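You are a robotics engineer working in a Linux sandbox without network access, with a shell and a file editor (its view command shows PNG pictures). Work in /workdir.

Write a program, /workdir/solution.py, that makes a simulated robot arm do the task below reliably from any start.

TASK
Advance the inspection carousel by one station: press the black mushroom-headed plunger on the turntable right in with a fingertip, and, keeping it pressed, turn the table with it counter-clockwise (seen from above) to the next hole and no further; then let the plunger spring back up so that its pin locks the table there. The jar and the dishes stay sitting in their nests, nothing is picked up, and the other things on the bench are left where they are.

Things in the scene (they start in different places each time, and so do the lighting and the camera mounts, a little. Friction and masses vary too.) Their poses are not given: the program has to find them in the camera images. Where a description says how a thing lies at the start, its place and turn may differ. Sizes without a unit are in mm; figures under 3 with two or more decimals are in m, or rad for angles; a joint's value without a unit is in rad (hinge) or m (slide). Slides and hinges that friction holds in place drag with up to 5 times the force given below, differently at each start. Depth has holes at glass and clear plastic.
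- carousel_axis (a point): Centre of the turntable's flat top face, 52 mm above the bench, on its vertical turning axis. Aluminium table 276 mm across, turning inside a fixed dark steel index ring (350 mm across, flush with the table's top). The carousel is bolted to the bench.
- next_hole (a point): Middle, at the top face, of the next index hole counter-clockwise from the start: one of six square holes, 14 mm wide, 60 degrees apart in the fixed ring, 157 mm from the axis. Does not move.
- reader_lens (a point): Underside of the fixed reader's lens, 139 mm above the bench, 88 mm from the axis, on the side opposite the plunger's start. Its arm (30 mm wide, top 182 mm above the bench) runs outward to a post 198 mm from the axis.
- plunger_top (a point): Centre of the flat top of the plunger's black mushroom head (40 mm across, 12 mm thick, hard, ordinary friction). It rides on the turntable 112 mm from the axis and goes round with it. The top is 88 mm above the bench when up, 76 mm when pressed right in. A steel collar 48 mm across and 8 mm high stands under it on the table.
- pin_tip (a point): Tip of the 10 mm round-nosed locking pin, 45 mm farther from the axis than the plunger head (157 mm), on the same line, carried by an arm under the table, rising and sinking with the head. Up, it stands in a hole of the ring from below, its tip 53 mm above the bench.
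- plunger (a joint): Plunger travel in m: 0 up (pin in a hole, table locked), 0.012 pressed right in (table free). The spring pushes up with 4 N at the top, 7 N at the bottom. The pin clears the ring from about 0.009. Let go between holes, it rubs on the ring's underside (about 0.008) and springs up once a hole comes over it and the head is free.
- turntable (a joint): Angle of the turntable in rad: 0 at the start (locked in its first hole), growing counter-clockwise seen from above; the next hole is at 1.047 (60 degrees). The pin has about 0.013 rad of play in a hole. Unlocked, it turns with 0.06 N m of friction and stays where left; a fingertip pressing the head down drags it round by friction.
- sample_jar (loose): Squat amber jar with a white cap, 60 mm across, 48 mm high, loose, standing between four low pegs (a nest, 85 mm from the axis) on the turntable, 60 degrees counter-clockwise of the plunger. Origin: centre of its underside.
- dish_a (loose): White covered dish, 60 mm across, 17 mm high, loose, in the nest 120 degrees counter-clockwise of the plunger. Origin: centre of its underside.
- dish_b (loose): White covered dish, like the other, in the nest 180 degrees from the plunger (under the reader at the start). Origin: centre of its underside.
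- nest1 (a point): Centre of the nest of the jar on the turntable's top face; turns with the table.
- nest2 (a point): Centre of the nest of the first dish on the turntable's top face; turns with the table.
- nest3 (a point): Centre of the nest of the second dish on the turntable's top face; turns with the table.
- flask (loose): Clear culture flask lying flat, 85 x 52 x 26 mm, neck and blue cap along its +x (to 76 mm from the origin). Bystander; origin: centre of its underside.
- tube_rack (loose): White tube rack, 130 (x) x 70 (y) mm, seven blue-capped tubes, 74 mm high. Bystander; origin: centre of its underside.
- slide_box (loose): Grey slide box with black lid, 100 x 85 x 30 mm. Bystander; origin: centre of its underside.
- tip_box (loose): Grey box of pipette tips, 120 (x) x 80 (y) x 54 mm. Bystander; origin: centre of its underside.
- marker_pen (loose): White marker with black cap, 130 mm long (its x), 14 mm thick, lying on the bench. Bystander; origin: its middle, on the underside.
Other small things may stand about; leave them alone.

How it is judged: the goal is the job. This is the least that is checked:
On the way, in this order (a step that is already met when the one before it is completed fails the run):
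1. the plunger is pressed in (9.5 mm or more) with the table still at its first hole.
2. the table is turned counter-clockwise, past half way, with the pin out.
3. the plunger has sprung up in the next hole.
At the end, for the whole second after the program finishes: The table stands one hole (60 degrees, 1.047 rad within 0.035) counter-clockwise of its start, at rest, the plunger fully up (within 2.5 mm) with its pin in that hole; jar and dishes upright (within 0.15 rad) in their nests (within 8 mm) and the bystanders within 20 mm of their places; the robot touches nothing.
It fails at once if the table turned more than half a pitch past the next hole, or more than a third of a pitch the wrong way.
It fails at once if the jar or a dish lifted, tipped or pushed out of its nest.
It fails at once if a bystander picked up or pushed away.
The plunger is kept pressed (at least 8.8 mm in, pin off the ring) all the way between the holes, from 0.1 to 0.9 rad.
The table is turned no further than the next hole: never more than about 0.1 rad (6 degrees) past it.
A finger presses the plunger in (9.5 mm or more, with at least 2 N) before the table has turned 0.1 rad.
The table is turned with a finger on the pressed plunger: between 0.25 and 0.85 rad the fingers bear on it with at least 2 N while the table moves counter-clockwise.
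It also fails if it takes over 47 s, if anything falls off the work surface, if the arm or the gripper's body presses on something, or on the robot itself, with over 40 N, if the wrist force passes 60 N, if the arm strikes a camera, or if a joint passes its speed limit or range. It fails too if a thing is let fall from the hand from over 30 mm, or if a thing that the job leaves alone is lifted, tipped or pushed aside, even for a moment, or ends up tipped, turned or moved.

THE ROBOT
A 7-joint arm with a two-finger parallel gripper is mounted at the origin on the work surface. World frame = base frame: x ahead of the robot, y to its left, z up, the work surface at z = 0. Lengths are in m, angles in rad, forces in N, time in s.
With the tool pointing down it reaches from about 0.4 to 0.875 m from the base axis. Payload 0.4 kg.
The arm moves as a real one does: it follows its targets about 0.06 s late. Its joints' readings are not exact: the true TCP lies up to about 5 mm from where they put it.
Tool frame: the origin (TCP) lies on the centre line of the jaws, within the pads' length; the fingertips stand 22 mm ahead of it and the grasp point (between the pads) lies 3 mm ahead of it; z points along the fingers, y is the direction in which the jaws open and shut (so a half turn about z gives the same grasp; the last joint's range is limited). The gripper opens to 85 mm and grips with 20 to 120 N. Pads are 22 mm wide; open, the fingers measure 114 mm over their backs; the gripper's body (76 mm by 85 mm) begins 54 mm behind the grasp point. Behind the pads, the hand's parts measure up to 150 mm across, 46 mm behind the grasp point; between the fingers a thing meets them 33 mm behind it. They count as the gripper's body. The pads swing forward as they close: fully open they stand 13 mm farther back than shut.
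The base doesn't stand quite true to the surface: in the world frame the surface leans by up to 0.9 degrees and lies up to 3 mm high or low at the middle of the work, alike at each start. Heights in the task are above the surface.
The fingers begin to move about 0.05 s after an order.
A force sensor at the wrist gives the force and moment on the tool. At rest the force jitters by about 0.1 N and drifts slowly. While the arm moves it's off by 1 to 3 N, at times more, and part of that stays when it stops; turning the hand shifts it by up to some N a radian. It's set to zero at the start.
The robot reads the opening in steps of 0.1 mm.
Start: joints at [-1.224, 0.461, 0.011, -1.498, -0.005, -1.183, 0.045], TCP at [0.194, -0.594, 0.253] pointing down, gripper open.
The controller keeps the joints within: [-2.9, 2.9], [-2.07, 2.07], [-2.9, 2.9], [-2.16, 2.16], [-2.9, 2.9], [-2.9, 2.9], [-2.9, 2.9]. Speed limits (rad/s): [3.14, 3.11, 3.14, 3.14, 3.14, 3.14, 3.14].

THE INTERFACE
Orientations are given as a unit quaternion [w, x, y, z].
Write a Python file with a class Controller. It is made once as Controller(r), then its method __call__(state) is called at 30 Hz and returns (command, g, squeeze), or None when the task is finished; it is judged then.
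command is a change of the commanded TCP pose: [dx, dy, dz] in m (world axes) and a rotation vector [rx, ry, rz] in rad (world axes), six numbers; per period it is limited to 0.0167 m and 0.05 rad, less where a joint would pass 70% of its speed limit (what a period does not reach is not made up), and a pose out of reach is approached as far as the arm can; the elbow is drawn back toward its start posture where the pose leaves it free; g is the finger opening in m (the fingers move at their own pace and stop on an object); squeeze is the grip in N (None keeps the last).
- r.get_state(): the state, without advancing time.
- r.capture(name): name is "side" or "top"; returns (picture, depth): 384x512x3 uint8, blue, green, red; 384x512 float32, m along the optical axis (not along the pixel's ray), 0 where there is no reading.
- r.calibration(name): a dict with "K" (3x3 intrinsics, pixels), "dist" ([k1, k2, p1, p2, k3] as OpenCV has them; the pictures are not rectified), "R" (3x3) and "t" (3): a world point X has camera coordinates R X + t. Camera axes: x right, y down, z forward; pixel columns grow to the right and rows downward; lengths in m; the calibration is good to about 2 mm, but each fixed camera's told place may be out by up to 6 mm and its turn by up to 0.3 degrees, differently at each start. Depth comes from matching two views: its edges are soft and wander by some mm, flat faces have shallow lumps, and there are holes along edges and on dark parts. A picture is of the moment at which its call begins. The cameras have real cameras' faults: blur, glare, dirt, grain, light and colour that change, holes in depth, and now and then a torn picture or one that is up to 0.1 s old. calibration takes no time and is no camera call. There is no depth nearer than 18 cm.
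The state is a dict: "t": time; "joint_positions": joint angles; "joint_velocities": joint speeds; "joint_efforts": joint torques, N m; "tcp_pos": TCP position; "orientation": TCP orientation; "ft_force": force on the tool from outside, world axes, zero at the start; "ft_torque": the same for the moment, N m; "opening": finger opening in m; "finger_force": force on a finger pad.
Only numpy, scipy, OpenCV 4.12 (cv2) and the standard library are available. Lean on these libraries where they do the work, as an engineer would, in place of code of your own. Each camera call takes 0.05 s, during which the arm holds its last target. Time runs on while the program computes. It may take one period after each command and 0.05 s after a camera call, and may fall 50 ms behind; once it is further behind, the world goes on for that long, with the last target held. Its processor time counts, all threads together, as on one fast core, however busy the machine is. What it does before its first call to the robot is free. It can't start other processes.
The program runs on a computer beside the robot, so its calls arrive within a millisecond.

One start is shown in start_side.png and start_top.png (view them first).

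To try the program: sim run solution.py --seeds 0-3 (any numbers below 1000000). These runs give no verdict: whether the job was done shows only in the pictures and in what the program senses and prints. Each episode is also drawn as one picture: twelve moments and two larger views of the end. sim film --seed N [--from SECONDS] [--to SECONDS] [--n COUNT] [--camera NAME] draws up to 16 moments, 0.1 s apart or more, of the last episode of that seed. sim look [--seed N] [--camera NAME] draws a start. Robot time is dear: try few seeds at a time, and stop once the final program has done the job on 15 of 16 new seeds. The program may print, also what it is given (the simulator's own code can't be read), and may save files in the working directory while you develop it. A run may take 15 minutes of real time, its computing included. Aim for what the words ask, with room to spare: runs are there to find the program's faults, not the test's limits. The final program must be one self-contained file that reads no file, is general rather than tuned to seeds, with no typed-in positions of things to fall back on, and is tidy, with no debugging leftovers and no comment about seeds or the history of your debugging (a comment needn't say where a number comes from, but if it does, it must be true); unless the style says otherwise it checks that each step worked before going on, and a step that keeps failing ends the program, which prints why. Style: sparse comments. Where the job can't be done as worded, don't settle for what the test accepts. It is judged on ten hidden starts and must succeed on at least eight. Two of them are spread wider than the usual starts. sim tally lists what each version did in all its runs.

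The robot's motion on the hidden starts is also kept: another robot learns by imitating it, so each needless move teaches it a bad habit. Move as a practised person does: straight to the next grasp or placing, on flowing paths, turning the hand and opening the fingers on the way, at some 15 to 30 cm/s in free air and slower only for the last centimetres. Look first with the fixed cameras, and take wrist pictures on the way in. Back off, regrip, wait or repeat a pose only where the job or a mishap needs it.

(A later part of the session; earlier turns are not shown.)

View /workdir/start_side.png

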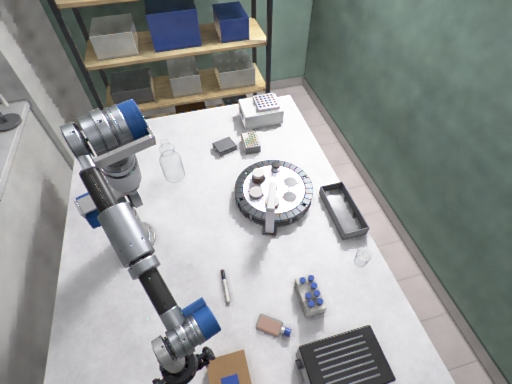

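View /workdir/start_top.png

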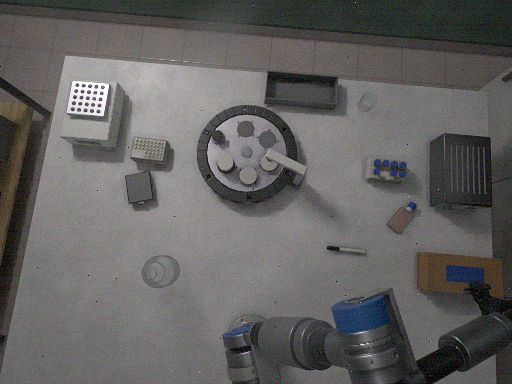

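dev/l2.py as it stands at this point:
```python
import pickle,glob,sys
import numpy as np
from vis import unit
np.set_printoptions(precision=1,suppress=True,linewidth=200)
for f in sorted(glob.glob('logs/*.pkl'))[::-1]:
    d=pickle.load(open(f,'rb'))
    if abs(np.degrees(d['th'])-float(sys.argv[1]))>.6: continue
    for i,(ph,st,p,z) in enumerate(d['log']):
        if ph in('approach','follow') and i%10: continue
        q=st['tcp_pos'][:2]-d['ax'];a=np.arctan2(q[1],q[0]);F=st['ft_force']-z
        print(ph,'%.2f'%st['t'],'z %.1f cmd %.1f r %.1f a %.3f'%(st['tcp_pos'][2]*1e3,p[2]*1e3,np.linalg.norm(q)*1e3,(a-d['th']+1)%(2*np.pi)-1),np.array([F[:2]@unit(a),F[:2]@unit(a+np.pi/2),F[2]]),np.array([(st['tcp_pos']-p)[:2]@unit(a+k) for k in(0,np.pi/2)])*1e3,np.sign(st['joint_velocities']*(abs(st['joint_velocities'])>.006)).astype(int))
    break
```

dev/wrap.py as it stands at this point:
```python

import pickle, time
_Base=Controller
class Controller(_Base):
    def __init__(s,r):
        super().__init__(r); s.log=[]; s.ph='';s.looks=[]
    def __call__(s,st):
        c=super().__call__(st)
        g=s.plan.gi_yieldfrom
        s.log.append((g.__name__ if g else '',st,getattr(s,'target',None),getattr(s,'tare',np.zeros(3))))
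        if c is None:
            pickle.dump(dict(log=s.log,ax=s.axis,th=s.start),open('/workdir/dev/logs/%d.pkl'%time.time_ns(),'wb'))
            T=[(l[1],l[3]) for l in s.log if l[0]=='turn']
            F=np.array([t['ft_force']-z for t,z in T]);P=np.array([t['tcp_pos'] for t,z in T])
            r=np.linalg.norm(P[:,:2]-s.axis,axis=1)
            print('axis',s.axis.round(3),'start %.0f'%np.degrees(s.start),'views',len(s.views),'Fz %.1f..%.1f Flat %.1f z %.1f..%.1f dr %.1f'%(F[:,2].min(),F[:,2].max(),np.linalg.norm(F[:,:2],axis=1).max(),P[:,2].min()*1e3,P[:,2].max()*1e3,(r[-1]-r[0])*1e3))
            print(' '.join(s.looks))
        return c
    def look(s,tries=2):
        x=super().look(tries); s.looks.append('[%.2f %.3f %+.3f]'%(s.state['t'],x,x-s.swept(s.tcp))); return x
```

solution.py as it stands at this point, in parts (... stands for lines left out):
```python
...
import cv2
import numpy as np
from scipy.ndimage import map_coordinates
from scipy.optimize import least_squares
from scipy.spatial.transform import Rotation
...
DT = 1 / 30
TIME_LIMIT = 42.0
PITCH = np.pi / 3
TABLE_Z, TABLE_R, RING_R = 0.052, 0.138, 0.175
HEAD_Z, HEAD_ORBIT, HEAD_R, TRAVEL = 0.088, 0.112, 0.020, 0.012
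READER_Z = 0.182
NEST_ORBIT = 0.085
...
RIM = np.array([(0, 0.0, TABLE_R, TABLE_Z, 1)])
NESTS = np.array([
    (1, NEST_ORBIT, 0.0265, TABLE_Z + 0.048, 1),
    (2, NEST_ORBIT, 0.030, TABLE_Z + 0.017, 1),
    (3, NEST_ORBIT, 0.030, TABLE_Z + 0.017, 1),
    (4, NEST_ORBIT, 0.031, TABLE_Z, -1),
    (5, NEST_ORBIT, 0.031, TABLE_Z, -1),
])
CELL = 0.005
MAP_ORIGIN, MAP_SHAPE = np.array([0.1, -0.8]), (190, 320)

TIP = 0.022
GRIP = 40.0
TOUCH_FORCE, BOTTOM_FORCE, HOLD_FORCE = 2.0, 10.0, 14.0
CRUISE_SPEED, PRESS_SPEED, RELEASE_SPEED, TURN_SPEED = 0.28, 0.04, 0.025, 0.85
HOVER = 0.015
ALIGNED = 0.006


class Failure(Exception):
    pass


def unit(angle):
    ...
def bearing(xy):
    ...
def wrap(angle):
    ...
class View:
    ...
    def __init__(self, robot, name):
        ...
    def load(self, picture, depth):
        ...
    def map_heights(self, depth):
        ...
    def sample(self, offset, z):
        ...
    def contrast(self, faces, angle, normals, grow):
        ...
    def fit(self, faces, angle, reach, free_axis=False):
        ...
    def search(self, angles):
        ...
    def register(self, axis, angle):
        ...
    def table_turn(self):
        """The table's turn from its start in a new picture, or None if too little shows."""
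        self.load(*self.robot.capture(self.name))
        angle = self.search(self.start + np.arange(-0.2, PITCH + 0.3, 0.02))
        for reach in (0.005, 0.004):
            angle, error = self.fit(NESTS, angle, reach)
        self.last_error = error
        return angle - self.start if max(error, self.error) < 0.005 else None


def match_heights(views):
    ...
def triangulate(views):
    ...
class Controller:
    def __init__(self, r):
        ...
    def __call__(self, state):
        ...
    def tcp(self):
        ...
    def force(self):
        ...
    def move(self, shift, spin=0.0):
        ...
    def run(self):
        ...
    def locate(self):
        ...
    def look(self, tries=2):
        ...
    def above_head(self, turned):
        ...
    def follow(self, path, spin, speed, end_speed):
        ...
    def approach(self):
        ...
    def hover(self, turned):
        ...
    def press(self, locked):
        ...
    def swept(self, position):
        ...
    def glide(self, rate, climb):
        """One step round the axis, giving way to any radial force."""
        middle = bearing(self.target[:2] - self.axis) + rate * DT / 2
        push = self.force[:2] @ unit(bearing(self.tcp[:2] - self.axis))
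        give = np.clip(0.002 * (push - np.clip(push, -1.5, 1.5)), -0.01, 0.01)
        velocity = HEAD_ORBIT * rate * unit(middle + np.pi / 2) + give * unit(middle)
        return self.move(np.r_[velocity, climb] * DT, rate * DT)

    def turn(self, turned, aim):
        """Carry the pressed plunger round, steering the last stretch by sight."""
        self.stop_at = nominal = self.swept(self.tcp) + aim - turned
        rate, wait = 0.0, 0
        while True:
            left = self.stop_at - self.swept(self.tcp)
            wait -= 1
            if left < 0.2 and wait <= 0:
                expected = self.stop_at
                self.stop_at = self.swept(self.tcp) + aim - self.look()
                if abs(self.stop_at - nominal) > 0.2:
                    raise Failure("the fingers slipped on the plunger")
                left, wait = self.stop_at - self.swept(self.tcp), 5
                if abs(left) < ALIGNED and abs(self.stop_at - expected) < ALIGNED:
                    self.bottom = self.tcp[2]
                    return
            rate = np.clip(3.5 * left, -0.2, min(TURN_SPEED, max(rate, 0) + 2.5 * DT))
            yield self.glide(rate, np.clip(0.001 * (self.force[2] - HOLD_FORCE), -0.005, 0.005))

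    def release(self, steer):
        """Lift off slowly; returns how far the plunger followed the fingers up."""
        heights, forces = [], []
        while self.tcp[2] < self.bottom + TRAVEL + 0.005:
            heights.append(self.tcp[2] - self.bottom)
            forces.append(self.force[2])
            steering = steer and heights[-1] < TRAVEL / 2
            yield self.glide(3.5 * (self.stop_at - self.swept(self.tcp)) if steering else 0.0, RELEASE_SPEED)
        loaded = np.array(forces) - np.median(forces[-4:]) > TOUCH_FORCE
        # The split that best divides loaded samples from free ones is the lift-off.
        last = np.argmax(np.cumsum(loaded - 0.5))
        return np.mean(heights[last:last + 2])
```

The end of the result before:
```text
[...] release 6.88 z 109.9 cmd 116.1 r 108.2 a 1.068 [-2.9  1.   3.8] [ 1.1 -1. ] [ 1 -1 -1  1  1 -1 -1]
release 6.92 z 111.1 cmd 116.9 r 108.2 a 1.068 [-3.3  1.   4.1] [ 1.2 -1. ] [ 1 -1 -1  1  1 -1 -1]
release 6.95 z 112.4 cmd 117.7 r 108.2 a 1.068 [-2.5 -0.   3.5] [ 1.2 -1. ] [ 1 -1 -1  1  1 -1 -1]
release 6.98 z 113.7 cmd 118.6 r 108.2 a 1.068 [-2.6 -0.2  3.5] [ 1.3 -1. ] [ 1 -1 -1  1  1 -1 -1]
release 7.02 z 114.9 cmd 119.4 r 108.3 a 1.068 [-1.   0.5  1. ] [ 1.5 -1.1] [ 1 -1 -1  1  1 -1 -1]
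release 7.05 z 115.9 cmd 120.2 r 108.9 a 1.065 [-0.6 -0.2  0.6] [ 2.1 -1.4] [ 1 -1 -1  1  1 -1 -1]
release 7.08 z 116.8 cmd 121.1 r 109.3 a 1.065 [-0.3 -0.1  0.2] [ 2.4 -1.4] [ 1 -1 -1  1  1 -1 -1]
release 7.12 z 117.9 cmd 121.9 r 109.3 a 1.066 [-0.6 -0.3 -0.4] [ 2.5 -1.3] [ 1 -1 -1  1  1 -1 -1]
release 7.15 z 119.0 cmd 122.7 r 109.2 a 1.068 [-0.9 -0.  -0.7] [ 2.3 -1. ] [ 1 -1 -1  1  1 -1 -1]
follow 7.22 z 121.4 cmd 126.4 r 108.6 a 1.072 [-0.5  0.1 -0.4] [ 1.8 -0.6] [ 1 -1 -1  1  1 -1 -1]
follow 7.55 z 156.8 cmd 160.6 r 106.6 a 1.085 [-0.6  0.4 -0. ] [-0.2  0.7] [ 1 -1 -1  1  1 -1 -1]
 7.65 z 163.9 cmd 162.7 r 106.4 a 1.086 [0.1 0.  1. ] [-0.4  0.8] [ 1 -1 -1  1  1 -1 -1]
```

```bash
cd /workdir/dev; python3 l2.py 91 | tail -62; python3 l2.py 74 | tail -45
```

```text
turn 5.27 z 101.4 cmd 101.8 r 112.2 a 0.245 [ 0.7 -3.  18. ] [  0.8 -11.8] [-1 -1  1 -1 -1  1 -1]
turn 5.30 z 101.4 cmd 101.8 r 112.3 a 0.274 [ 1.3 -2.3 15.9] [  0.9 -11.8] [-1 -1  1 -1 -1  1 -1]
turn 5.33 z 101.4 cmd 101.9 r 112.3 a 0.303 [ 1.2 -2.8 15.6] [  1.  -11.7] [-1 -1  1 -1 -1  1 -1]
turn 5.37 z 101.4 cmd 101.9 r 112.4 a 0.331 [ 2.1 -2.8 15.7] [  1.  -11.7] [-1 -1  1 -1 -1  1 -1]
turn 5.40 z 101.4 cmd 102.0 r 112.5 a 0.360 [ 3.  -2.8 16.7] [  0.9 -11.7] [-1 -1  1 -1 -1  1 -1]
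turn 5.43 z 101.4 cmd 102.1 r 112.5 a 0.388 [ 2.3 -2.6 17. ] [  1.  -11.7] [-1 -1  1 -1 -1  1 -1]
turn 5.47 z 101.4 cmd 102.2 r 112.6 a 0.416 [ 1.3 -2.4 16.1] [  1.  -11.7] [-1 -1  1 -1 -1  1 -1]
turn 5.50 z 101.4 cmd 102.3 r 112.7 a 0.445 [ 2.1 -1.2 15.5] [  1.1 -11.7] [-1 -1  1 -1 -1  1 -1]
turn 5.53 z 101.4 cmd 102.3 r 112.7 a 0.474 [ 2.5 -1.7 16. ] [  1.  -11.6] [-1 -1  1 -1 -1  1 -1]
turn 5.57 z 101.4 cmd 102.4 r 112.8 a 0.503 [ 3.3 -2.5 16.1] [  1.  -11.6] [-1 -1  1 -1 -1  1 -1]
turn 5.60 z 101.4 cmd 102.5 r 112.9 a 0.531 [ 3.3 -3.3 16.3] [  0.9 -11.6] [-1 -1  1 -1 -1  1 -1]
turn 5.63 z 101.4 cmd 102.5 r 112.9 a 0.559 [ 2.3 -2.8 15.4] [  0.9 -11.5] [-1 -1  1 -1 -1  1 -1]
turn 5.67 z 101.4 cmd 102.5 r 113.0 a 0.588 [ 1.  -3.  13.7] [  1.  -11.5] [-1 -1  1 -1 -1  1 -1]
turn 5.70 z 101.4 cmd 102.5 r 113.0 a 0.617 [ 1.3 -3.5 14.9] [  1.  -11.5] [-1 -1  1 -1 -1  1 -1]
turn 5.73 z 101.4 cmd 102.6 r 113.1 a 0.645 [ 0.7 -2.9 15.5] [  1.1 -11.4] [-1 -1  1 -1 -1  1 -1]
turn 5.77 z 101.4 cmd 102.7 r 113.1 a 0.674 [ 1.2 -2.6 16.6] [  1.1 -11.4] [-1 -1  1 -1 -1  1 -1]
turn 5.80 z 101.4 cmd 102.7 r 113.2 a 0.702 [ 2.1 -3.5 15. ] [  1.1 -11.4] [-1 -1  1 -1 -1  1 -1]
turn 5.83 z 101.4 cmd 102.7 r 113.2 a 0.730 [ 2.8 -3.9 15.2] [  1.1 -11.4] [-1 -1  1 -1 -1  1 -1]
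turn 5.87 z 101.4 cmd 102.8 r 113.2 a 0.758 [ 1.5 -1.1 15.2] [  1.1 -11.4] [-1 -1  1 -1 -1  1 -1]
turn 5.90 z 101.4 cmd 102.8 r 113.3 a 0.787 [ 1.3 -2.5 15.6] [  1.1 -11.4] [-1 -1  1 -1 -1  1 -1]
turn 5.93 z 101.4 cmd 102.8 r 113.3 a 0.815 [ 2.1 -1.2 14. ] [  1.1 -11.2] [-1 -1  1 -1 -1  1 -1]
turn 5.97 z 101.4 cmd 102.9 r 113.3 a 0.843 [ 4.3 -2.9 15.2] [  0.9 -10.6] [-1 -1  1 -1 -1  1 -1]
turn 6.00 z 101.4 cmd 102.9 r 113.4 a 0.872 [ 2.8 -2.3 15. ] [ 0.7 -9.5] [-1 -1  1 -1 -1  1 -1]
turn 6.08 z 101.5 cmd 102.9 r 113.5 a 0.926 [ 2.5  1.2 14.3] [ 0.5 -4.8] [-1 -1  0 -1 -1  1 -1]
turn 6.12 z 101.4 cmd 103.0 r 113.4 a 0.935 [ 3.7 -2.9 16. ] [ 0.3 -5.1] [-1 -1  0 -1  0  1 -1]
turn 6.15 z 101.4 cmd 103.1 r 113.4 a 0.943 [ 4.  -3.  15.8] [ 0.1 -5.3] [-1 -1  0 -1  0  1 -1]
turn 6.18 z 101.5 cmd 103.1 r 113.5 a 0.951 [ 1.8 -1.1 14.7] [ 0.2 -5.4] [-1 -1  0 -1  0  1 -1]
turn 6.22 z 101.5 cmd 103.0 r 113.6 a 0.956 [ 0.3 -1.4 12.6] [ 0.3 -5.8] [-1 -1  0 -1  0  1 -1]
turn 6.30 z 101.5 cmd 102.9 r 113.6 a 0.966 [-0.9 -1.3 11.4] [ 0.3 -5.5] [ 0  0 -1 -1  1  1 -1]
turn 6.33 z 101.5 cmd 102.9 r 113.6 a 0.969 [ 0.1 -1.9 13.2] [ 0.3 -6. ] [ 0  0 -1 -1  1  1 -1]
turn 6.37 z 101.5 cmd 102.9 r 113.6 a 0.973 [ 1.5 -2.9 14.4] [ 0.3 -6.3] [ 0 -1 -1 -1  1  1 -1]
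turn 6.40 z 101.5 cmd 103.0 r 113.6 a 0.979 [ 1.8 -1.6 14.8] [ 0.3 -6.2] [ 0 -1 -1 -1  1  0 -1]
turn 6.43 z 101.5 cmd 103.0 r 113.6 a 0.987 [ 1.6 -2.  15.1] [ 0.2 -5.8] [ 0 -1 -1 -1  1  0 -1]
turn 6.52 z 101.4 cmd 103.1 r 113.5 a 1.006 [ 3.  -0.8 16.5] [ 0. -4.] [ 0  0 -1 -1  1  0 -1]
turn 6.55 z 101.5 cmd 103.1 r 113.5 a 1.009 [ 2.5 -2.7 15.6] [-0. -4.] [ 0  0 -1  0  1  0 -1]
turn 6.58 z 101.5 cmd 103.1 r 113.5 a 1.013 [ 2.6 -2.7 14.4] [-0.1 -3.7] [ 1  0 -1  0  1  0 -1]
turn 6.62 z 101.5 cmd 103.2 r 113.5 a 1.019 [ 3.2 -1.7 14.8] [-0.3 -3.2] [ 1  0 -1  0  1  0 -1]
release 6.65 z 101.5 cmd 104.0 r 113.5 a 1.024 [ 3.3 -1.9 15.2] [-0.4 -2.7] [ 1  0 -1  0  1  0 -1]
release 6.73 z 101.5 cmd 104.8 r 113.5 a 1.033 [ 2.5 -2.2 15.8] [-0.5 -1.6] [ 1  0 -1  0  1  0 -1]
release 6.77 z 101.5 cmd 105.7 r 113.6 a 1.034 [ 0.6 -2.8  9.9] [-0.4 -1.5] [ 1 -1 -1  0  1  1 -1]
release 6.80 z 101.7 cmd 106.5 r 113.7 a 1.034 [-1.5 -2.7  5.3] [-0.2 -1.3] [ 1 -1 -1  0  1  0 -1]
release 6.83 z 102.0 cmd 107.3 r 113.8 a 1.036 [-2.4 -2.6  5.9] [-0.1 -1.1] [ 1 -1 -1  0  1  0 -1]
release 6.87 z 102.4 cmd 108.2 r 113.9 a 1.038 [-3.7 -2.5  6.1] [ 0.1 -0.7] [ 1 -1 -1  1  1 -1 -1]
release 6.90 z 103.0 cmd 109.0 r 114.0 a 1.042 [-3.7 -1.6  5.7] [ 0.4 -0.1] [ 1 -1 -1  1  1 -1 -1]
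release 6.93 z 103.7 cmd 109.8 r 114.0 a 1.044 [-3.7 -1.6  5.8] [0.5 0.3] [ 1 -1 -1  1  1 -1 -1]
release 6.97 z 104.5 cmd 110.7 r 114.0 a 1.045 [-3.3 -1.4  5.2] [0.7 0.7] [ 1 -1 -1  1  1 -1  0]
release 7.00 z 105.2 cmd 111.5 r 114.0 a 1.045 [-3.5 -1.5  5. ] [0.8 0.9] [ 1 -1 -1  1  1 -1  0]
release 7.03 z 106.0 cmd 112.3 r 114.1 a 1.045 [-2.7 -1.2  4.8] [0.9 1. ] [ 1 -1 -1  1  1 -1  0]
release 7.07 z 106.7 cmd 113.2 r 114.1 a 1.044 [-2.7 -0.6  4.6] [1.  1.2] [ 1 -1 -1  1  1 -1  0]
release 7.10 z 107.4 cmd 114.0 r 114.1 a 1.044 [-2.7 -0.5  3.5] [1.1 1.4] [ 1 -1 -1  1  1 -1  0]
release 7.13 z 108.1 cmd 114.8 r 114.4 a 1.044 [-3.  -1.5  2.8] [1.5 1.3] [ 1 -1 -1  1  1 -1  0]
release 7.17 z 109.1 cmd 115.7 r 114.5 a 1.042 [-3.  -1.3  3.1] [1.6 1.1] [ 1 -1 -1  1  1 -1  0]
release 7.20 z 110.3 cmd 116.5 r 114.4 a 1.041 [-2.1 -0.5  3.4] [1.6 1. ] [ 1 -1 -1  1  1 -1  0]
release 7.23 z 111.7 cmd 117.3 r 114.4 a 1.041 [-1.4 -0.3  3.3] [1.6 1. ] [ 1 -1 -1  1  1 -1 -1]
release 7.27 z 113.0 cmd 118.2 r 114.4 a 1.041 [-1.2 -0.   3.5] [1.6 1. ] [ 1 -1 -1  1  1 -1 -1]
release 7.30 z 114.2 cmd 119.0 r 114.5 a 1.041 [-0.4 -0.1  0.4] [1.7 1. ] [ 1 -1 -1  1  1 -1 -1]
release 7.33 z 115.3 cmd 119.8 r 115.0 a 1.044 [ 0.8  0.  -0.7] [2.2 1.3] [ 1 -1 -1  1  1 -1 -1]
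release 7.37 z 116.3 cmd 120.7 r 115.2 a 1.045 [ 0.9  0.1 -0.3] [2.4 1.4] [ 1 -1 -1  1  1 -1 -1]
release 7.40 z 117.4 cmd 121.5 r 115.0 a 1.045 [ 0.5  0.2 -0.6] [2.3 1.4] [ 1 -1 -1  1  1 -1 -1]
follow 7.50 z 121.3 cmd 128.0 r 114.2 a 1.042 [-0.1 -0.  -0.8] [1.5 1.1] [ 1 -1 -1  1  1 -1 -1]
follow 7.83 z 158.6 cmd 160.8 r 112.0 a 1.032 [-0.2  1.8  0.2] [-0.8 -0. ] [ 1 -1 -1  1  1 -1 -1]
 7.90 z 162.7 cmd 161.5 r 111.9 a 1.032 [0.7 1.3 0.2] [-0.8 -0. ] [ 1 -1 -1  1  1 -1 -1]
turn 6.03 z 101.1 cmd 102.1 r 105.8 a 0.836 [-5.4 -2.5 12.9] [-1.3 -9.4] [-1 -1  1 -1  0  1 -1]
turn 6.07 z 101.1 cmd 102.0 r 105.6 a 0.864 [-4.5 -3.1 12.7] [-1.3 -8.7] [-1 -1  1 -1  0  1 -1]
turn 6.15 z 101.1 cmd 102.0 r 105.3 a 0.921 [-3.7 -0.1 12.2] [-1.8 -4.2] [-1 -1  0 -1  0  1 -1]
turn 6.18 z 101.1 cmd 102.0 r 105.2 a 0.930 [-1.8 -1.9 15.5] [-1.9 -4.8] [-1 -1  1 -1  0  1 -1]
turn 6.22 z 101.1 cmd 102.1 r 105.1 a 0.939 [-1.6 -3.4 15.4] [-1.9 -5.3] [-1 -1  0 -1  0  1 -1]
turn 6.25 z 101.1 cmd 102.1 r 105.1 a 0.951 [-2.8 -1.4 14.4] [-1.8 -5.3] [-1 -1  0 -1  0  1 -1]
turn 6.28 z 101.1 cmd 102.1 r 105.2 a 0.962 [-5.3  0.1 12.9] [-1.5 -5.2] [-1 -1  0 -1  0  1 -1]
turn 6.37 z 101.2 cmd 101.9 r 105.3 a 0.976 [-7.4 -1.   9.5] [-1.1 -4.6] [-1 -1  0 -1  0  1 -1]
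turn 6.40 z 101.1 cmd 101.8 r 105.2 a 0.979 [-7.  -2.2 11.9] [-0.8 -5.3] [ 0 -1 -1 -1  1  1 -1]
turn 6.43 z 101.1 cmd 101.8 r 105.1 a 0.983 [-5.3 -1.7 12.7] [-0.6 -5.7] [ 0 -1 -1 -1  1  1 -1]
turn 6.47 z 101.1 cmd 101.8 r 105.0 a 0.989 [-4.5 -1.6 13.8] [-0.5 -5.8] [ 0 -1 -1 -1  1  1 -1]
turn 6.50 z 101.1 cmd 101.8 r 104.9 a 0.997 [-2.7 -2.1 15.4] [-0.6 -5.7] [ 0 -1 -1 -1  1  0 -1]
turn 6.58 z 101.1 cmd 101.9 r 104.7 a 1.015 [-1.2 -1.1 16.7] [-0.8 -4.3] [ 0 -1 -1 -1  1  1 -1]
turn 6.62 z 101.1 cmd 102.0 r 104.7 a 1.018 [-1.3 -2.2 15.7] [-0.8 -4.5] [ 0 -1 -1 -1  1  1 -1]
turn 6.65 z 101.1 cmd 102.0 r 104.6 a 1.022 [-0.7 -2.5 15.9] [-0.9 -4.3] [ 0 -1 -1 -1  1  0 -1]
turn 6.68 z 101.1 cmd 102.1 r 104.5 a 1.029 [ 0.5 -1.5 16.6] [-1.  -3.9] [ 1 -1 -1 -1  1  0 -1]
turn 6.72 z 101.1 cmd 102.2 r 104.4 a 1.036 [ 1.  -1.9 16.6] [-1.1 -3.4] [ 1 -1 -1 -1  1  0 -1]
turn 6.80 z 101.1 cmd 102.3 r 104.3 a 1.047 [ 1.4 -1.8 16.7] [-1.2 -2.4] [ 1  0 -1  0  1  0 -1]
turn 6.83 z 101.1 cmd 102.4 r 104.4 a 1.048 [ 0.2 -2.8 15.9] [-1.2 -2.4] [ 1  0 -1  0  1  1 -1]
turn 6.87 z 101.1 cmd 102.5 r 104.4 a 1.050 [-0.6 -2.6 16.2] [-1.2 -2.2] [ 1  0 -1  0  1  1 -1]
turn 6.90 z 101.1 cmd 102.5 r 104.4 a 1.052 [-1.1 -3.2 16.7] [-1.2 -2. ] [ 1  0 -1  0  1  0 -1]
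release 6.93 z 101.1 cmd 103.4 r 104.4 a 1.056 [-1.4 -3.4 17.2] [-1.2 -1.5] [ 1  0 -1  0  1  0 -1]
release 7.02 z 101.1 cmd 104.2 r 104.3 a 1.064 [-1.4 -2.  17.9] [-1.3 -0.6] [ 1  0 -1  0  1  0 -1]
release 7.05 z 101.1 cmd 105.0 r 104.4 a 1.065 [-2.7 -2.9 13.9] [-1.1 -0.4] [ 1 -1 -1  0  1  0 -1]
release 7.08 z 101.2 cmd 105.9 r 104.5 a 1.066 [-4.  -2.7  6.5] [-0.8 -0.1] [ 1 -1 -1  0  1 -1 -1]
release 7.12 z 101.4 cmd 106.7 r 104.7 a 1.071 [-4.6 -2.4  6.2] [-0.5  0.6] [ 1 -1 -1  1  1 -1 -1]
release 7.15 z 101.8 cmd 107.5 r 104.8 a 1.076 [-4.6 -1.5  6.6] [-0.2  1.4] [ 1 -1 -1  1  1 -1 -1]
release 7.18 z 102.3 cmd 108.4 r 104.8 a 1.079 [-4.1 -1.6  6.5] [0.  2.1] [ 1 -1 -1  1  1 -1  0]
release 7.22 z 103.0 cmd 109.2 r 104.8 a 1.081 [-3.4 -1.1  6.3] [0.2 2.6] [ 1 -1 -1  1  1 -1  0]
release 7.25 z 103.6 cmd 110.0 r 104.8 a 1.080 [-2.8 -1.   6.1] [0.3 2.9] [ 1 -1 -1  1  1 -1  0]
release 7.28 z 104.3 cmd 110.9 r 104.8 a 1.080 [-3.2 -0.9  6.2] [0.4 3.2] [ 1 -1 -1  1  1 -1  1]
release 7.32 z 105.0 cmd 111.7 r 104.8 a 1.079 [-3.2 -0.4  6.5] [0.5 3.4] [ 1 -1 -1  1  1 -1  1]
release 7.35 z 105.5 cmd 112.5 r 105.1 a 1.079 [-1.7 -1.3  2.2] [0.8 3.7] [ 1 -1 -1  1  1 -1  1]
release 7.38 z 106.2 cmd 113.4 r 105.3 a 1.074 [-2.4 -1.8  3.6] [1.1 3.5] [ 1 -1 -1  1  1 -1  1]
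release 7.42 z 107.3 cmd 114.2 r 105.3 a 1.068 [-1.4 -1.9  4.2] [1.1 2.8] [ 1 -1 -1  1  1 -1  1]
release 7.45 z 108.7 cmd 115.0 r 105.3 a 1.064 [-1.2 -0.3  4.7] [1.1 2.4] [ 1 -1 -1  1  1 -1  0]
release 7.48 z 110.0 cmd 115.9 r 105.3 a 1.063 [-1.   0.6  5. ] [1.1 2.3] [ 1 -1 -1  1  1 -1  0]
release 7.52 z 111.4 cmd 116.7 r 105.3 a 1.063 [-0.4  1.1  4.2] [1.1 2.3] [ 1 -1 -1  1  1 -1  0]
release 7.55 z 112.7 cmd 117.5 r 105.3 a 1.062 [-0.6  0.3  4.5] [1.1 2.2] [ 1 -1 -1  1  1 -1 -1]
release 7.58 z 113.9 cmd 118.4 r 105.3 a 1.061 [ 0.5 -0.1  0.6] [1.1 2.1] [ 1 -1 -1  1  1 -1 -1]
release 7.62 z 115.1 cmd 119.2 r 105.5 a 1.058 [ 0.2 -0.6  1. ] [1.3 1.8] [ 1 -1 -1  1  1 -1 -1]
release 7.65 z 116.3 cmd 120.0 r 105.6 a 1.056 [ 0.8 -1.2  0.9] [1.3 1.6] [ 1 -1 -1  1  1 -1 -1]
release 7.68 z 117.4 cmd 120.9 r 105.5 a 1.054 [-0.1 -1.   0.8] [1.3 1.3] [ 1 -1 -1  1  1 -1 -1]
follow 7.88 z 128.3 cmd 139.8 r 105.0 a 1.052 [-1.4 -2.4  0.4] [0.7 1.1] [ 1 -1 -1  1  1 -1 -1]
 8.18 z 162.1 cmd 160.9 r 103.5 a 1.037 [-0.5 -0.2  1. ] [-0.7 -0.4] [ 1 -1 -1  1  1 -1 -1]
```

```bash
cd /workdir; python3 - <<'E'
s=open('solution.py').read()
a=s.index("    def turn(self");b=s.index("    def release")
s=s[:a]+'''    def homing_rate(self):
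        # Counting part of the command's lead keeps the lagging arm from overshooting.
        return 5 * (self.stop_at - 0.6 * self.swept(self.tcp) - 0.4 * self.swept(self.target))

    def turn(self, turned, aim):
        """Carry the pressed plunger round, steering the last stretch by sight."""
        self.stop_at = nominal = self.swept(self.tcp) + aim - turned
        rate, wait, looks = 0.0, 0, 0
        while True:
            here = self.swept(self.tcp)
            wait -= 1
            if self.stop_at - here < 0.25 and wait <= 0:
                expected, self.stop_at = self.stop_at, here + aim - self.look()
                wait, looks = 5, looks + 1
                if abs(self.stop_at - nominal) > 0.2:
                    raise Failure("the fingers slipped on the plunger")
                miss = max(abs(self.stop_at - here), abs(self.stop_at - expected))
                if miss < ALIGNED and abs(self.homing_rate()) < 0.03 or looks > 15:
                    self.bottom = self.tcp[2]
                    return
            rate = np.clip(self.homing_rate(), -0.2, min(TURN_SPEED, max(rate, 0) + 1.5 * DT))
            yield self.glide(rate, np.clip(0.0012 * (self.force[2] - HOLD_FORCE), -0.012, 0.012))

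'''+s[b:]
s=s.replace("3.5 * (self.stop_at - self.swept(self.tcp)) if steering","self.homing_rate() if steering")
s=s.replace("2.0, 10.0, 14.0","2.0, 10.0, 15.0").replace("0.025, 0.85","0.025, 0.7").replace("ALIGNED = 0.006","ALIGNED = 0.007")
s=s.replace("        self.last_error = error\n","")
open('solution.py','w').write(s)
s=open('dev/wrap.py').read()
s=s.replace("            print(' '.join","""            R=[l[1]['tcp_pos'] for l in s.log if l[0]=='release']
            e=np.array([s.swept(p)-s.stop_at for p in R if p[2]-s.bottom<.006])
            print('release err %.3f..%.3f at4mm %.3f'%(e.min(),e.max(),[s.swept(p)-s.stop_at for p in R if p[2]-s.bottom>.0035][0]))
            print(' '.join""")
open('dev/wrap.py','w').write(s)
E
cat solution.py dev/wrap.py > dev/p2.py; sim run dev/p2.py --seeds 2-7
```

```text
seed 2: ran (9.67 s)
  peaks (forces smoothed over 0.04 s; joint_speed as a share of its limit): {'wrist_N': 24.74, 'joint_speed': 0.24}
  printed:
    Done: the table turned 1.057 rad and the plunger sprang up 12.3 mm.
    axis [ 0.607 -0.081] start 91 views 2 Fz 11.9..28.0 Flat 7.0 z 101.4..101.6 dr 2.2
    release err 0.000..0.008 at4mm 0.007
    [6.20 0.824 +0.015] [6.42 0.938 +0.016] [6.63 0.998 +0.017] [6.85 1.031 +0.017] [7.07 1.047 +0.019] [8.32 1.057 +0.029]
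seed 3: ran (9.2 s)
  peaks (forces smoothed over 0.04 s; joint_speed as a share of its limit): {'wrist_N': 29.41, 'joint_speed': 0.25}
  printed:
    Done: the table turned 1.043 rad and the plunger sprang up 12.7 mm.
    axis [ 0.573 -0.134] start 140 views 2 Fz 5.8..31.9 Flat 8.2 z 101.4..102.4 dr -3.3
    release err -0.005..-0.001 at4mm -0.003
    [5.60 0.786 -0.014] [5.82 0.904 -0.015] [6.03 0.995 -0.019] [6.25 1.022 -0.017] [6.47 1.044 -0.021] [7.85 1.043 -0.036]
seed 4: ran (9.77 s)
  peaks (forces smoothed over 0.04 s; joint_speed as a share of its limit): {'wrist_N': 24.29, 'joint_speed': 0.23}
  printed:
    Done: the table turned 1.056 rad and the plunger sprang up 12.8 mm.
    axis [ 0.579 -0.03 ] start 74 views 2 Fz 12.0..27.6 Flat 6.8 z 101.0..101.3 dr -7.3
    release err -0.006..0.023 at4mm 0.023
    [6.27 0.804 +0.001] [6.48 0.915 -0.002] [6.70 0.996 -0.002] [6.92 1.017 -0.008] [7.13 1.041 -0.006] [8.42 1.056 +0.018]
seed 5: ran (10.13 s)
  peaks (forces smoothed over 0.04 s; joint_speed as a share of its limit): {'wrist_N': 25.21, 'joint_speed': 0.25}
  printed:
    Done: the table turned 1.051 rad and the plunger sprang up 12.0 mm.
    axis [0.58  0.071] start 108 views 2 Fz 11.4..28.2 Flat 4.7 z 100.3..100.7 dr -4.8
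    release err -0.004..0.005 at4mm 0.004
    [6.63 0.779 -0.020] [6.85 0.893 -0.024] [7.07 0.983 -0.027] [7.28 1.010 -0.031] [7.50 1.043 -0.031] [8.78 1.051 -0.029]
seed 6: ran (10.12 s, 0.05 s of it while the program computed)
  peaks (forces smoothed over 0.04 s; joint_speed as a share of its limit): {'wrist_N': 26.9, 'joint_speed': 0.25}
  printed:
    Done: the table turned 1.042 rad and the plunger sprang up 12.5 mm.
    axis [ 0.554 -0.151] start 129 views 2 Fz 5.9..28.9 Flat 4.6 z 101.5..102.8 dr 0.5
    release err -0.004..0.005 at4mm -0.004
    [5.65 0.779 -0.023] [5.87 0.879 -0.029] [6.08 0.956 -0.061] [6.30 1.030 -0.030] [6.52 1.054 -0.031] [6.73 1.055 -0.030] [6.95 1.055 -0.030] [7.17 1.055 -0.028] [7.38 1.053 -0.029] [8.77 1.042 -0.040]
seed 7: ran (10.6 s)
  peaks (forces smoothed over 0.04 s; joint_speed as a share of its limit): {'wrist_N': 24.49, 'joint_speed': 0.23}
  printed:
    Done: the table turned 1.059 rad and the plunger sprang up 12.1 mm.
    axis [0.604 0.147] start 98 views 2 Fz 12.1..28.2 Flat 5.9 z 100.1..100.3 dr -4.2
    release err -0.004..0.015 at4mm 0.015
    [7.10 0.813 -0.004] [7.32 0.923 -0.007] [7.53 0.995 -0.007] [7.75 1.021 -0.009] [7.97 1.043 -0.007] [9.25 1.059 +0.011]
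seed 2 drawn, picture: /workdir/pics/film_19_2.png
seed 3 drawn, picture: /workdir/pics/film_19_3.png
seed 4 drawn, picture: /workdir/pics/film_19_4.png
seed 5 drawn, picture: /workdir/pics/film_19_5.png
seed 6 drawn, picture: /workdir/pics/film_19_6.png
seed 7 drawn, picture: /workdir/pics/film_19_7.png
6 run
```

```bash
cd /workdir/dev; python3 l2.py 74 | tail -52|head -38; python3 l2.py 129 | grep -A75 'turn 5.0[0-3]'|head -60
```

```text
turn 6.03 z 101.1 cmd 102.1 r 107.2 a 0.637 [-4.8 -2.6 14.1] [-1.3 -8.6] [-1 -1  1 -1 -1  1 -1]
turn 6.07 z 101.1 cmd 102.1 r 107.1 a 0.660 [-3.9 -3.1 14.2] [-1.3 -8.6] [-1 -1  1 -1 -1  1 -1]
turn 6.10 z 101.1 cmd 102.1 r 106.9 a 0.684 [-3.  -2.6 14.8] [-1.4 -8.7] [-1 -1  1 -1 -1  1 -1]
turn 6.13 z 101.1 cmd 102.0 r 106.7 a 0.708 [-3.6 -2.9 13.5] [-1.5 -8.7] [-1 -1  1 -1  0  1 -1]
turn 6.17 z 101.1 cmd 101.9 r 106.5 a 0.731 [-3.7 -2.7 13.3] [-1.5 -8.7] [-1 -1  1 -1 -1  1 -1]
turn 6.20 z 101.1 cmd 101.9 r 106.4 a 0.755 [-3.1 -3.5 15.1] [-1.6 -8.8] [-1 -1  1 -1  0  1 -1]
turn 6.23 z 101.1 cmd 101.9 r 106.2 a 0.779 [-4.  -2.6 14.6] [-1.6 -8.8] [-1 -1  1 -1  0  1 -1]
turn 6.27 z 101.1 cmd 101.9 r 106.0 a 0.803 [-4.3 -2.  14. ] [-1.5 -8.8] [-1 -1  1 -1  0  1 -1]
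turn 6.35 z 101.1 cmd 101.8 r 105.8 a 0.854 [-3.7  0.9 13.6] [-1.8 -5.9] [-1 -1  1 -1  0  1 -1]
turn 6.38 z 101.0 cmd 101.9 r 105.6 a 0.864 [-3.5 -2.9 16.8] [-1.8 -7.4] [-1 -1  1 -1  0  1 -1]
turn 6.42 z 101.0 cmd 101.9 r 105.5 a 0.876 [-3.4 -4.  16.4] [-1.6 -8.8] [-1 -1  1 -1  0  1 -1]
turn 6.45 z 101.1 cmd 101.9 r 105.5 a 0.894 [-4.2 -3.1 14.1] [-1.5 -9.2] [-1 -1  1 -1  0  1 -1]
turn 6.48 z 101.1 cmd 101.9 r 105.3 a 0.918 [-3.9 -2.  14. ] [-1.5 -8.6] [-1 -1  1 -1  0  1 -1]
turn 6.57 z 101.1 cmd 101.8 r 105.0 a 0.973 [-4.2 -0.3 13.9] [-1.9 -4. ] [-1 -1  0 -1  0  1 -1]
turn 6.60 z 101.1 cmd 101.8 r 104.9 a 0.980 [-2.4 -2.7 14.5] [-2.  -4.2] [-1 -1  0 -1  0  1 -1]
turn 6.63 z 101.1 cmd 101.8 r 104.8 a 0.988 [-2.6 -2.1 15.1] [-2.  -4.3] [-1 -1  0 -1  0  1 -1]
turn 6.67 z 101.1 cmd 101.8 r 104.9 a 0.995 [-5.6 -0.6 14.5] [-1.6 -4.3] [-1 -1  0 -1  0  1 -1]
turn 6.70 z 101.1 cmd 101.7 r 104.9 a 0.999 [-6.6 -1.6 12. ] [-1.2 -4.6] [ 0 -1 -1 -1  0  1 -1]
turn 6.78 z 101.1 cmd 101.6 r 104.8 a 1.007 [-4.8 -1.1 13.5] [-1.1 -4.2] [ 0  0 -1  0  1  0 -1]
turn 6.82 z 101.1 cmd 101.6 r 104.7 a 1.009 [-3.6 -2.4 14.9] [-1.1 -4.5] [ 0  0 -1  0  1  0 -1]
turn 6.85 z 101.1 cmd 101.7 r 104.6 a 1.013 [-1.7 -2.1 17.1] [-1.2 -4.5] [ 0  0 -1  0  1  0 -1]
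turn 6.88 z 101.0 cmd 101.8 r 104.5 a 1.018 [ 0.2 -2.3 19. ] [-1.3 -4.2] [ 0 -1 -1 -1  1  0 -1]
turn 6.92 z 101.0 cmd 102.0 r 104.4 a 1.025 [ 1.2 -1.6 20. ] [-1.4 -3.8] [ 1 -1 -1 -1  1  0 -1]
turn 7.00 z 101.0 cmd 102.2 r 104.3 a 1.036 [ 0.7 -1.3 17.9] [-1.5 -2.8] [ 1  0 -1  0  1  0 -1]
turn 7.03 z 101.1 cmd 102.2 r 104.3 a 1.037 [ 0.3 -2.  15.9] [-1.5 -2.8] [ 1  0 -1  0  1  0 -1]
turn 7.07 z 101.1 cmd 102.2 r 104.4 a 1.039 [-0.6 -1.9 15.1] [-1.5 -2.7] [ 1  0 -1  0  1  0 -1]
turn 7.10 z 101.1 cmd 102.2 r 104.3 a 1.043 [-0.7 -1.8 15.6] [-1.5 -2.4] [ 1  0 -1  0  1  0 -1]
release 7.13 z 101.1 cmd 103.1 r 104.3 a 1.047 [-1.1 -2.1 15.8] [-1.5 -1.9] [ 1  0 -1  0  1  0 -1]
release 7.22 z 101.1 cmd 103.9 r 104.3 a 1.054 [-1.2 -1.7 16.2] [-1.6 -1.1] [ 1  0 -1  0  1  0 -1]
release 7.25 z 101.1 cmd 104.7 r 104.4 a 1.054 [-2.6 -3.  13.9] [-1.5 -0.9] [ 1 -1 -1  0  1  1 -1]
release 7.28 z 101.2 cmd 105.6 r 104.5 a 1.057 [-4.6 -3.3  8.1] [-1.1 -0.6] [ 1 -1 -1  0  1  0 -1]
release 7.32 z 101.3 cmd 106.4 r 104.7 a 1.062 [-5.1 -3.   7.5] [-0.7  0.1] [ 1 -1 -1  0  1 -1 -1]
release 7.35 z 101.6 cmd 107.2 r 104.8 a 1.068 [-4.6 -2.   6.7] [-0.3  1. ] [ 1 -1 -1  1  1 -1 -1]
release 7.38 z 102.1 cmd 108.1 r 104.9 a 1.074 [-3.9 -1.1  6.4] [-0.1  1.9] [ 1 -1 -1  1  1 -1 -1]
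release 7.42 z 102.7 cmd 108.9 r 104.8 a 1.076 [-3.2 -1.5  6.1] [-0.   2.4] [ 1 -1 -1  1  1 -1  0]
release 7.45 z 103.4 cmd 109.7 r 104.8 a 1.076 [-2.8 -1.   6.2] [0.1 2.7] [ 1 -1 -1  1  1 -1  0]
release 7.48 z 104.0 cmd 110.6 r 104.9 a 1.076 [-3.  -0.3  6.5] [0.2 2.9] [ 1 -1 -1  1  1 -1  0]
release 7.52 z 104.7 cmd 111.4 r 104.9 a 1.076 [-2.6  0.2  5.9] [0.3 3.1] [ 1 -1 -1  1  1 -1  0]
turn 5.02 z 101.7 cmd 102.6 r 110.7 a 0.355 [-0.3 -3.3 16.6] [-1.4 -8.4] [-1 -1  1 -1 -1  1 -1]
turn 5.05 z 101.7 cmd 102.6 r 110.7 a 0.379 [-0.  -1.8 16.4] [-1.4 -8.4] [-1 -1  1 -1 -1  1 -1]
turn 5.08 z 101.7 cmd 102.6 r 110.7 a 0.403 [-1.3 -2.1 15.3] [-1.4 -8.3] [-1 -1  1 -1 -1  1 -1]
turn 5.12 z 101.7 cmd 102.6 r 110.7 a 0.427 [-2.  -2.2 14.5] [-1.4 -8.3] [-1 -1  1 -1 -1  1 -1]
turn 5.15 z 101.7 cmd 102.6 r 110.7 a 0.450 [-0.9 -2.7 14.6] [-1.4 -8.2] [-1 -1  1 -1 -1  1 -1]
turn 5.18 z 101.7 cmd 102.6 r 110.7 a 0.474 [ 0.2 -0.8 15. ] [-1.4 -8.1] [-1 -1  1 -1 -1  1 -1]
turn 5.22 z 101.7 cmd 102.6 r 110.7 a 0.498 [ 1.  -1.9 15.4] [-1.4 -8.1] [-1 -1  1 -1 -1  0 -1]
turn 5.25 z 101.8 cmd 102.6 r 110.7 a 0.522 [ 0.8 -1.9 15.6] [-1.4 -8. ] [-1 -1  1 -1 -1  0 -1]
turn 5.28 z 101.8 cmd 102.7 r 110.7 a 0.545 [ 0.3 -2.8 16.1] [-1.4 -8. ] [-1 -1  1 -1 -1  0 -1]
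turn 5.32 z 101.8 cmd 102.7 r 110.7 a 0.569 [-0.5 -2.1 16.1] [-1.4 -7.9] [-1 -1  1 -1 -1  0 -1]
turn 5.35 z 101.8 cmd 102.7 r 110.7 a 0.593 [-0.7 -2.3 15.4] [-1.4 -7.9] [-1 -1  1 -1 -1  0 -1]
turn 5.38 z 101.8 cmd 102.8 r 110.7 a 0.617 [-0.8 -2.2 16. ] [-1.4 -7.8] [-1 -1  1 -1 -1  0 -1]
turn 5.42 z 101.8 cmd 102.8 r 110.7 a 0.640 [ 0.1 -1.3 16.3] [-1.4 -7.7] [-1  0  1  0 -1  0 -1]
turn 5.45 z 101.8 cmd 102.9 r 110.7 a 0.664 [ 0.1 -2.1 17.9] [-1.4 -7.7] [-1  0  1  0 -1  0 -1]
turn 5.48 z 101.8 cmd 103.1 r 110.8 a 0.688 [-0.4 -1.4 19. ] [-1.4 -7.6] [-1  0  1  0 -1  0 -1]
turn 5.52 z 101.8 cmd 103.3 r 110.9 a 0.712 [-0.4 -2.2 20.1] [-1.3 -7.6] [-1  0  1  0 -1  1 -1]
turn 5.55 z 101.9 cmd 103.5 r 110.9 a 0.735 [-2.  -1.4 20.6] [-1.2 -7.5] [-1  0  1  0 -1  1 -1]
turn 5.58 z 101.9 cmd 103.7 r 111.0 a 0.758 [-4.  -1.  18.1] [-0.9 -7.5] [-1  0  1  1 -1  0 -1]
turn 5.62 z 102.0 cmd 103.6 r 111.1 a 0.781 [-3.8 -2.5 13. ] [-0.7 -7.6] [-1  0  1  1 -1  0 -1]
turn 5.65 z 102.0 cmd 103.3 r 111.2 a 0.802 [-4.  -2.4  7.4] [-0.4 -7.8] [-1  0  1  1 -1  0 -1]
turn 5.73 z 102.4 cmd 102.9 r 111.3 a 0.845 [-4.  -0.3  6.4] [-0.3 -5.6] [-1  0  1  1 -1 -1 -1]
turn 5.77 z 102.6 cmd 102.6 r 111.3 a 0.855 [-2.5 -2.8  7. ] [-0.1 -7.1] [-1  0  1  1  0 -1 -1]
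turn 5.80 z 102.8 cmd 102.3 r 111.4 a 0.868 [-1.6 -2.6  6.4] [ 0.  -8.3] [-1  1  1  1 -1 -1 -1]
turn 5.83 z 102.8 cmd 101.9 r 111.4 a 0.886 [-1.6 -2.7  5.9] [ 0.1 -8.9] [-1  1  1  1 -1 -1 -1]
turn 5.87 z 102.7 cmd 101.5 r 111.5 a 0.908 [-1.9 -2.9  6. ] [ 0.2 -9. ] [-1  1  1  1 -1 -1 -1]
turn 5.95 z 102.2 cmd 101.2 r 111.6 a 0.958 [-3.4 -0.6  6.5] [ 0.3 -5.4] [-1  1  1  1 -1 -1 -1]
turn 5.98 z 102.1 cmd 101.1 r 111.6 a 0.970 [-1.3 -3.6 11.4] [ 0.2 -5.8] [-1  1  1  1  0 -1 -1]
turn 6.02 z 102.1 cmd 101.0 r 111.6 a 0.984 [ 0.5 -1.8 13.8] [ 0.2 -5.7] [-1  1  1  1 -1 -1 -1]
turn 6.05 z 102.1 cmd 101.0 r 111.6 a 1.000 [ 0.7 -1.6 15.8] [ 0.2 -5. ] [-1  1  1  1 -1 -1 -1]
turn 6.08 z 102.1 cmd 101.1 r 111.6 a 1.017 [ 1.8 -0.2 17.1] [ 0.2 -4.5] [-1  1  0  1 -1 -1 -1]
turn 6.17 z 102.1 cmd 101.2 r 111.6 a 1.038 [ 1.7 -1.1 16.1] [ 0.1 -3.3] [-1  1  0  1  0 -1 -1]
turn 6.20 z 102.1 cmd 101.2 r 111.6 a 1.041 [ 1.4 -3.2 14.6] [ 0.2 -4. ] [-1  1  0  1  0 -1 -1]
turn 6.23 z 102.1 cmd 101.1 r 111.6 a 1.047 [ 1.9 -1.7 14.2] [ 0.2 -4.3] [-1  1  0  1  0 -1 -1]
turn 6.27 z 102.1 cmd 101.2 r 111.6 a 1.054 [ 2.4 -1.4 15.8] [ 0.1 -4.3] [-1  1  0  1  0 -1 -1]
turn 6.30 z 102.1 cmd 101.2 r 111.6 a 1.060 [ 3.5 -0.7 16.5] [-0.1 -3.7] [-1  1  0  1  0 -1 -1]
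turn 6.38 z 102.1 cmd 101.3 r 111.6 a 1.073 [ 3.9 -0.8 17.4] [-0.3 -2.3] [ 0  0 -1  1  0  0 -1]
turn 6.42 z 102.1 cmd 101.3 r 111.7 a 1.076 [ 1.6 -2.2 15.4] [-0.2 -1.8] [ 0  0 -1  1  1  1 -1]
turn 6.45 z 102.2 cmd 101.1 r 111.8 a 1.080 [-0.5 -0.3 10.4] [-0.1 -1.2] [ 1  0 -1  1  1  1 -1]
turn 6.48 z 102.2 cmd 100.9 r 111.8 a 1.083 [-1.2 -1.1  9.4] [-0.1 -0.7] [ 1  1 -1  1  1  1 -1]
turn 6.52 z 102.2 cmd 100.8 r 111.8 a 1.084 [-1.1 -1.3 11.9] [-0.1 -0.4] [ 1  1 -1  1  1  0  0]
turn 6.60 z 102.1 cmd 100.8 r 111.8 a 1.086 [-0.5 -1.3 14.2] [-0.1 -0.1] [ 1  0 -1  1  1  0  0]
turn 6.63 z 102.1 cmd 100.7 r 111.8 a 1.086 [-0.3 -0.8 14.2] [-0.1  0.1] [ 1  0 -1  1  1  0  0]
turn 6.67 z 102.1 cmd 100.7 r 111.8 a 1.086 [-0.3 -0.9 14.4] [-0.1  0.2] [ 1  1 -1  1  1  1  0]
turn 6.70 z 102.1 cmd 100.7 r 111.8 a 1.086 [-0.3 -0.8 13.9] [-0.1  0.3] [ 1  1 -1  1  1  1  0]
turn 6.73 z 102.1 cmd 100.6 r 111.8 a 1.086 [-0.6 -0.5 14. ] [-0.1  0.4] [ 1  1 -1  1  1  1  0]
turn 6.82 z 102.1 cmd 100.6 r 111.8 a 1.085 [-0.6 -0.3 14.3] [-0.1  0.5] [ 1  0 -1  1  1  0  0]
turn 6.85 z 102.1 cmd 100.6 r 111.8 a 1.085 [-0.3  0.  14.2] [-0.1  0.6] [ 1  0 -1  1  1  0  0]
turn 6.88 z 102.1 cmd 100.5 r 111.8 a 1.085 [-0.3  0.2 14.1] [-0.1  0.7] [ 1  1 -1  1  1  0  0]
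turn 6.92 z 102.1 cmd 100.5 r 111.8 a 1.085 [-0.2  0.5 14.4] [-0.1  0.8] [ 1  1 -1  1  1  0  0]
turn 6.95 z 102.1 cmd 100.5 r 111.8 a 1.085 [-0.4  0.2 14.5] [-0.1  0.9] [ 1  1 -1  1  1  0  0]
turn 7.03 z 102.1 cmd 100.5 r 111.8 a 1.085 [-0.3  0.3 14.5] [-0.1  0.9] [ 1  0 -1  1  1  0  0]
turn 7.07 z 102.1 cmd 100.4 r 111.8 a 1.085 [-0.1  0.7 14.6] [-0.1  1. ] [ 1  0 -1  1  1  0  0]
turn 7.10 z 102.1 cmd 100.4 r 111.8 a 1.084 [-0.1  0.6 14.3] [-0.1  1. ] [ 1  1 -1  1  1  0  0]
turn 7.13 z 102.1 cmd 100.4 r 111.8 a 1.084 [-0.2  0.6 14.7] [-0.1  1. ] [ 1  1 -1  1  1  0  0]
turn 7.17 z 102.1 cmd 100.4 r 111.8 a 1.084 [-0.2  1.  14.8] [-0.1  1.1] [ 1  1 -1  1  1  0  0]
turn 7.25 z 102.1 cmd 100.4 r 111.8 a 1.084 [-0.2  0.8 14.9] [-0.1  1.2] [ 1  0 -1  1  1  0  0]
turn 7.28 z 102.1 cmd 100.4 r 111.8 a 1.083 [-0.1  1.3 15. ] [-0.1  1.2] [ 1  0 -1  1  1  0  0]
turn 7.32 z 102.1 cmd 100.4 r 111.8 a 1.083 [ 0.1  0.4 15.2] [-0.1  1.2] [ 1  1 -1  1  1  0 -1]
turn 7.35 z 102.1 cmd 100.4 r 111.8 a 1.082 [ 0.1  0.6 14.9] [-0.1  1.1] [ 1  1 -1  1  1  0 -1]
release 7.38 z 102.1 cmd 101.2 r 111.8 a 1.081 [-0.4  0.9 14.7] [-0.1  1.1] [ 1  1 -1  1  1  0 -1]
```

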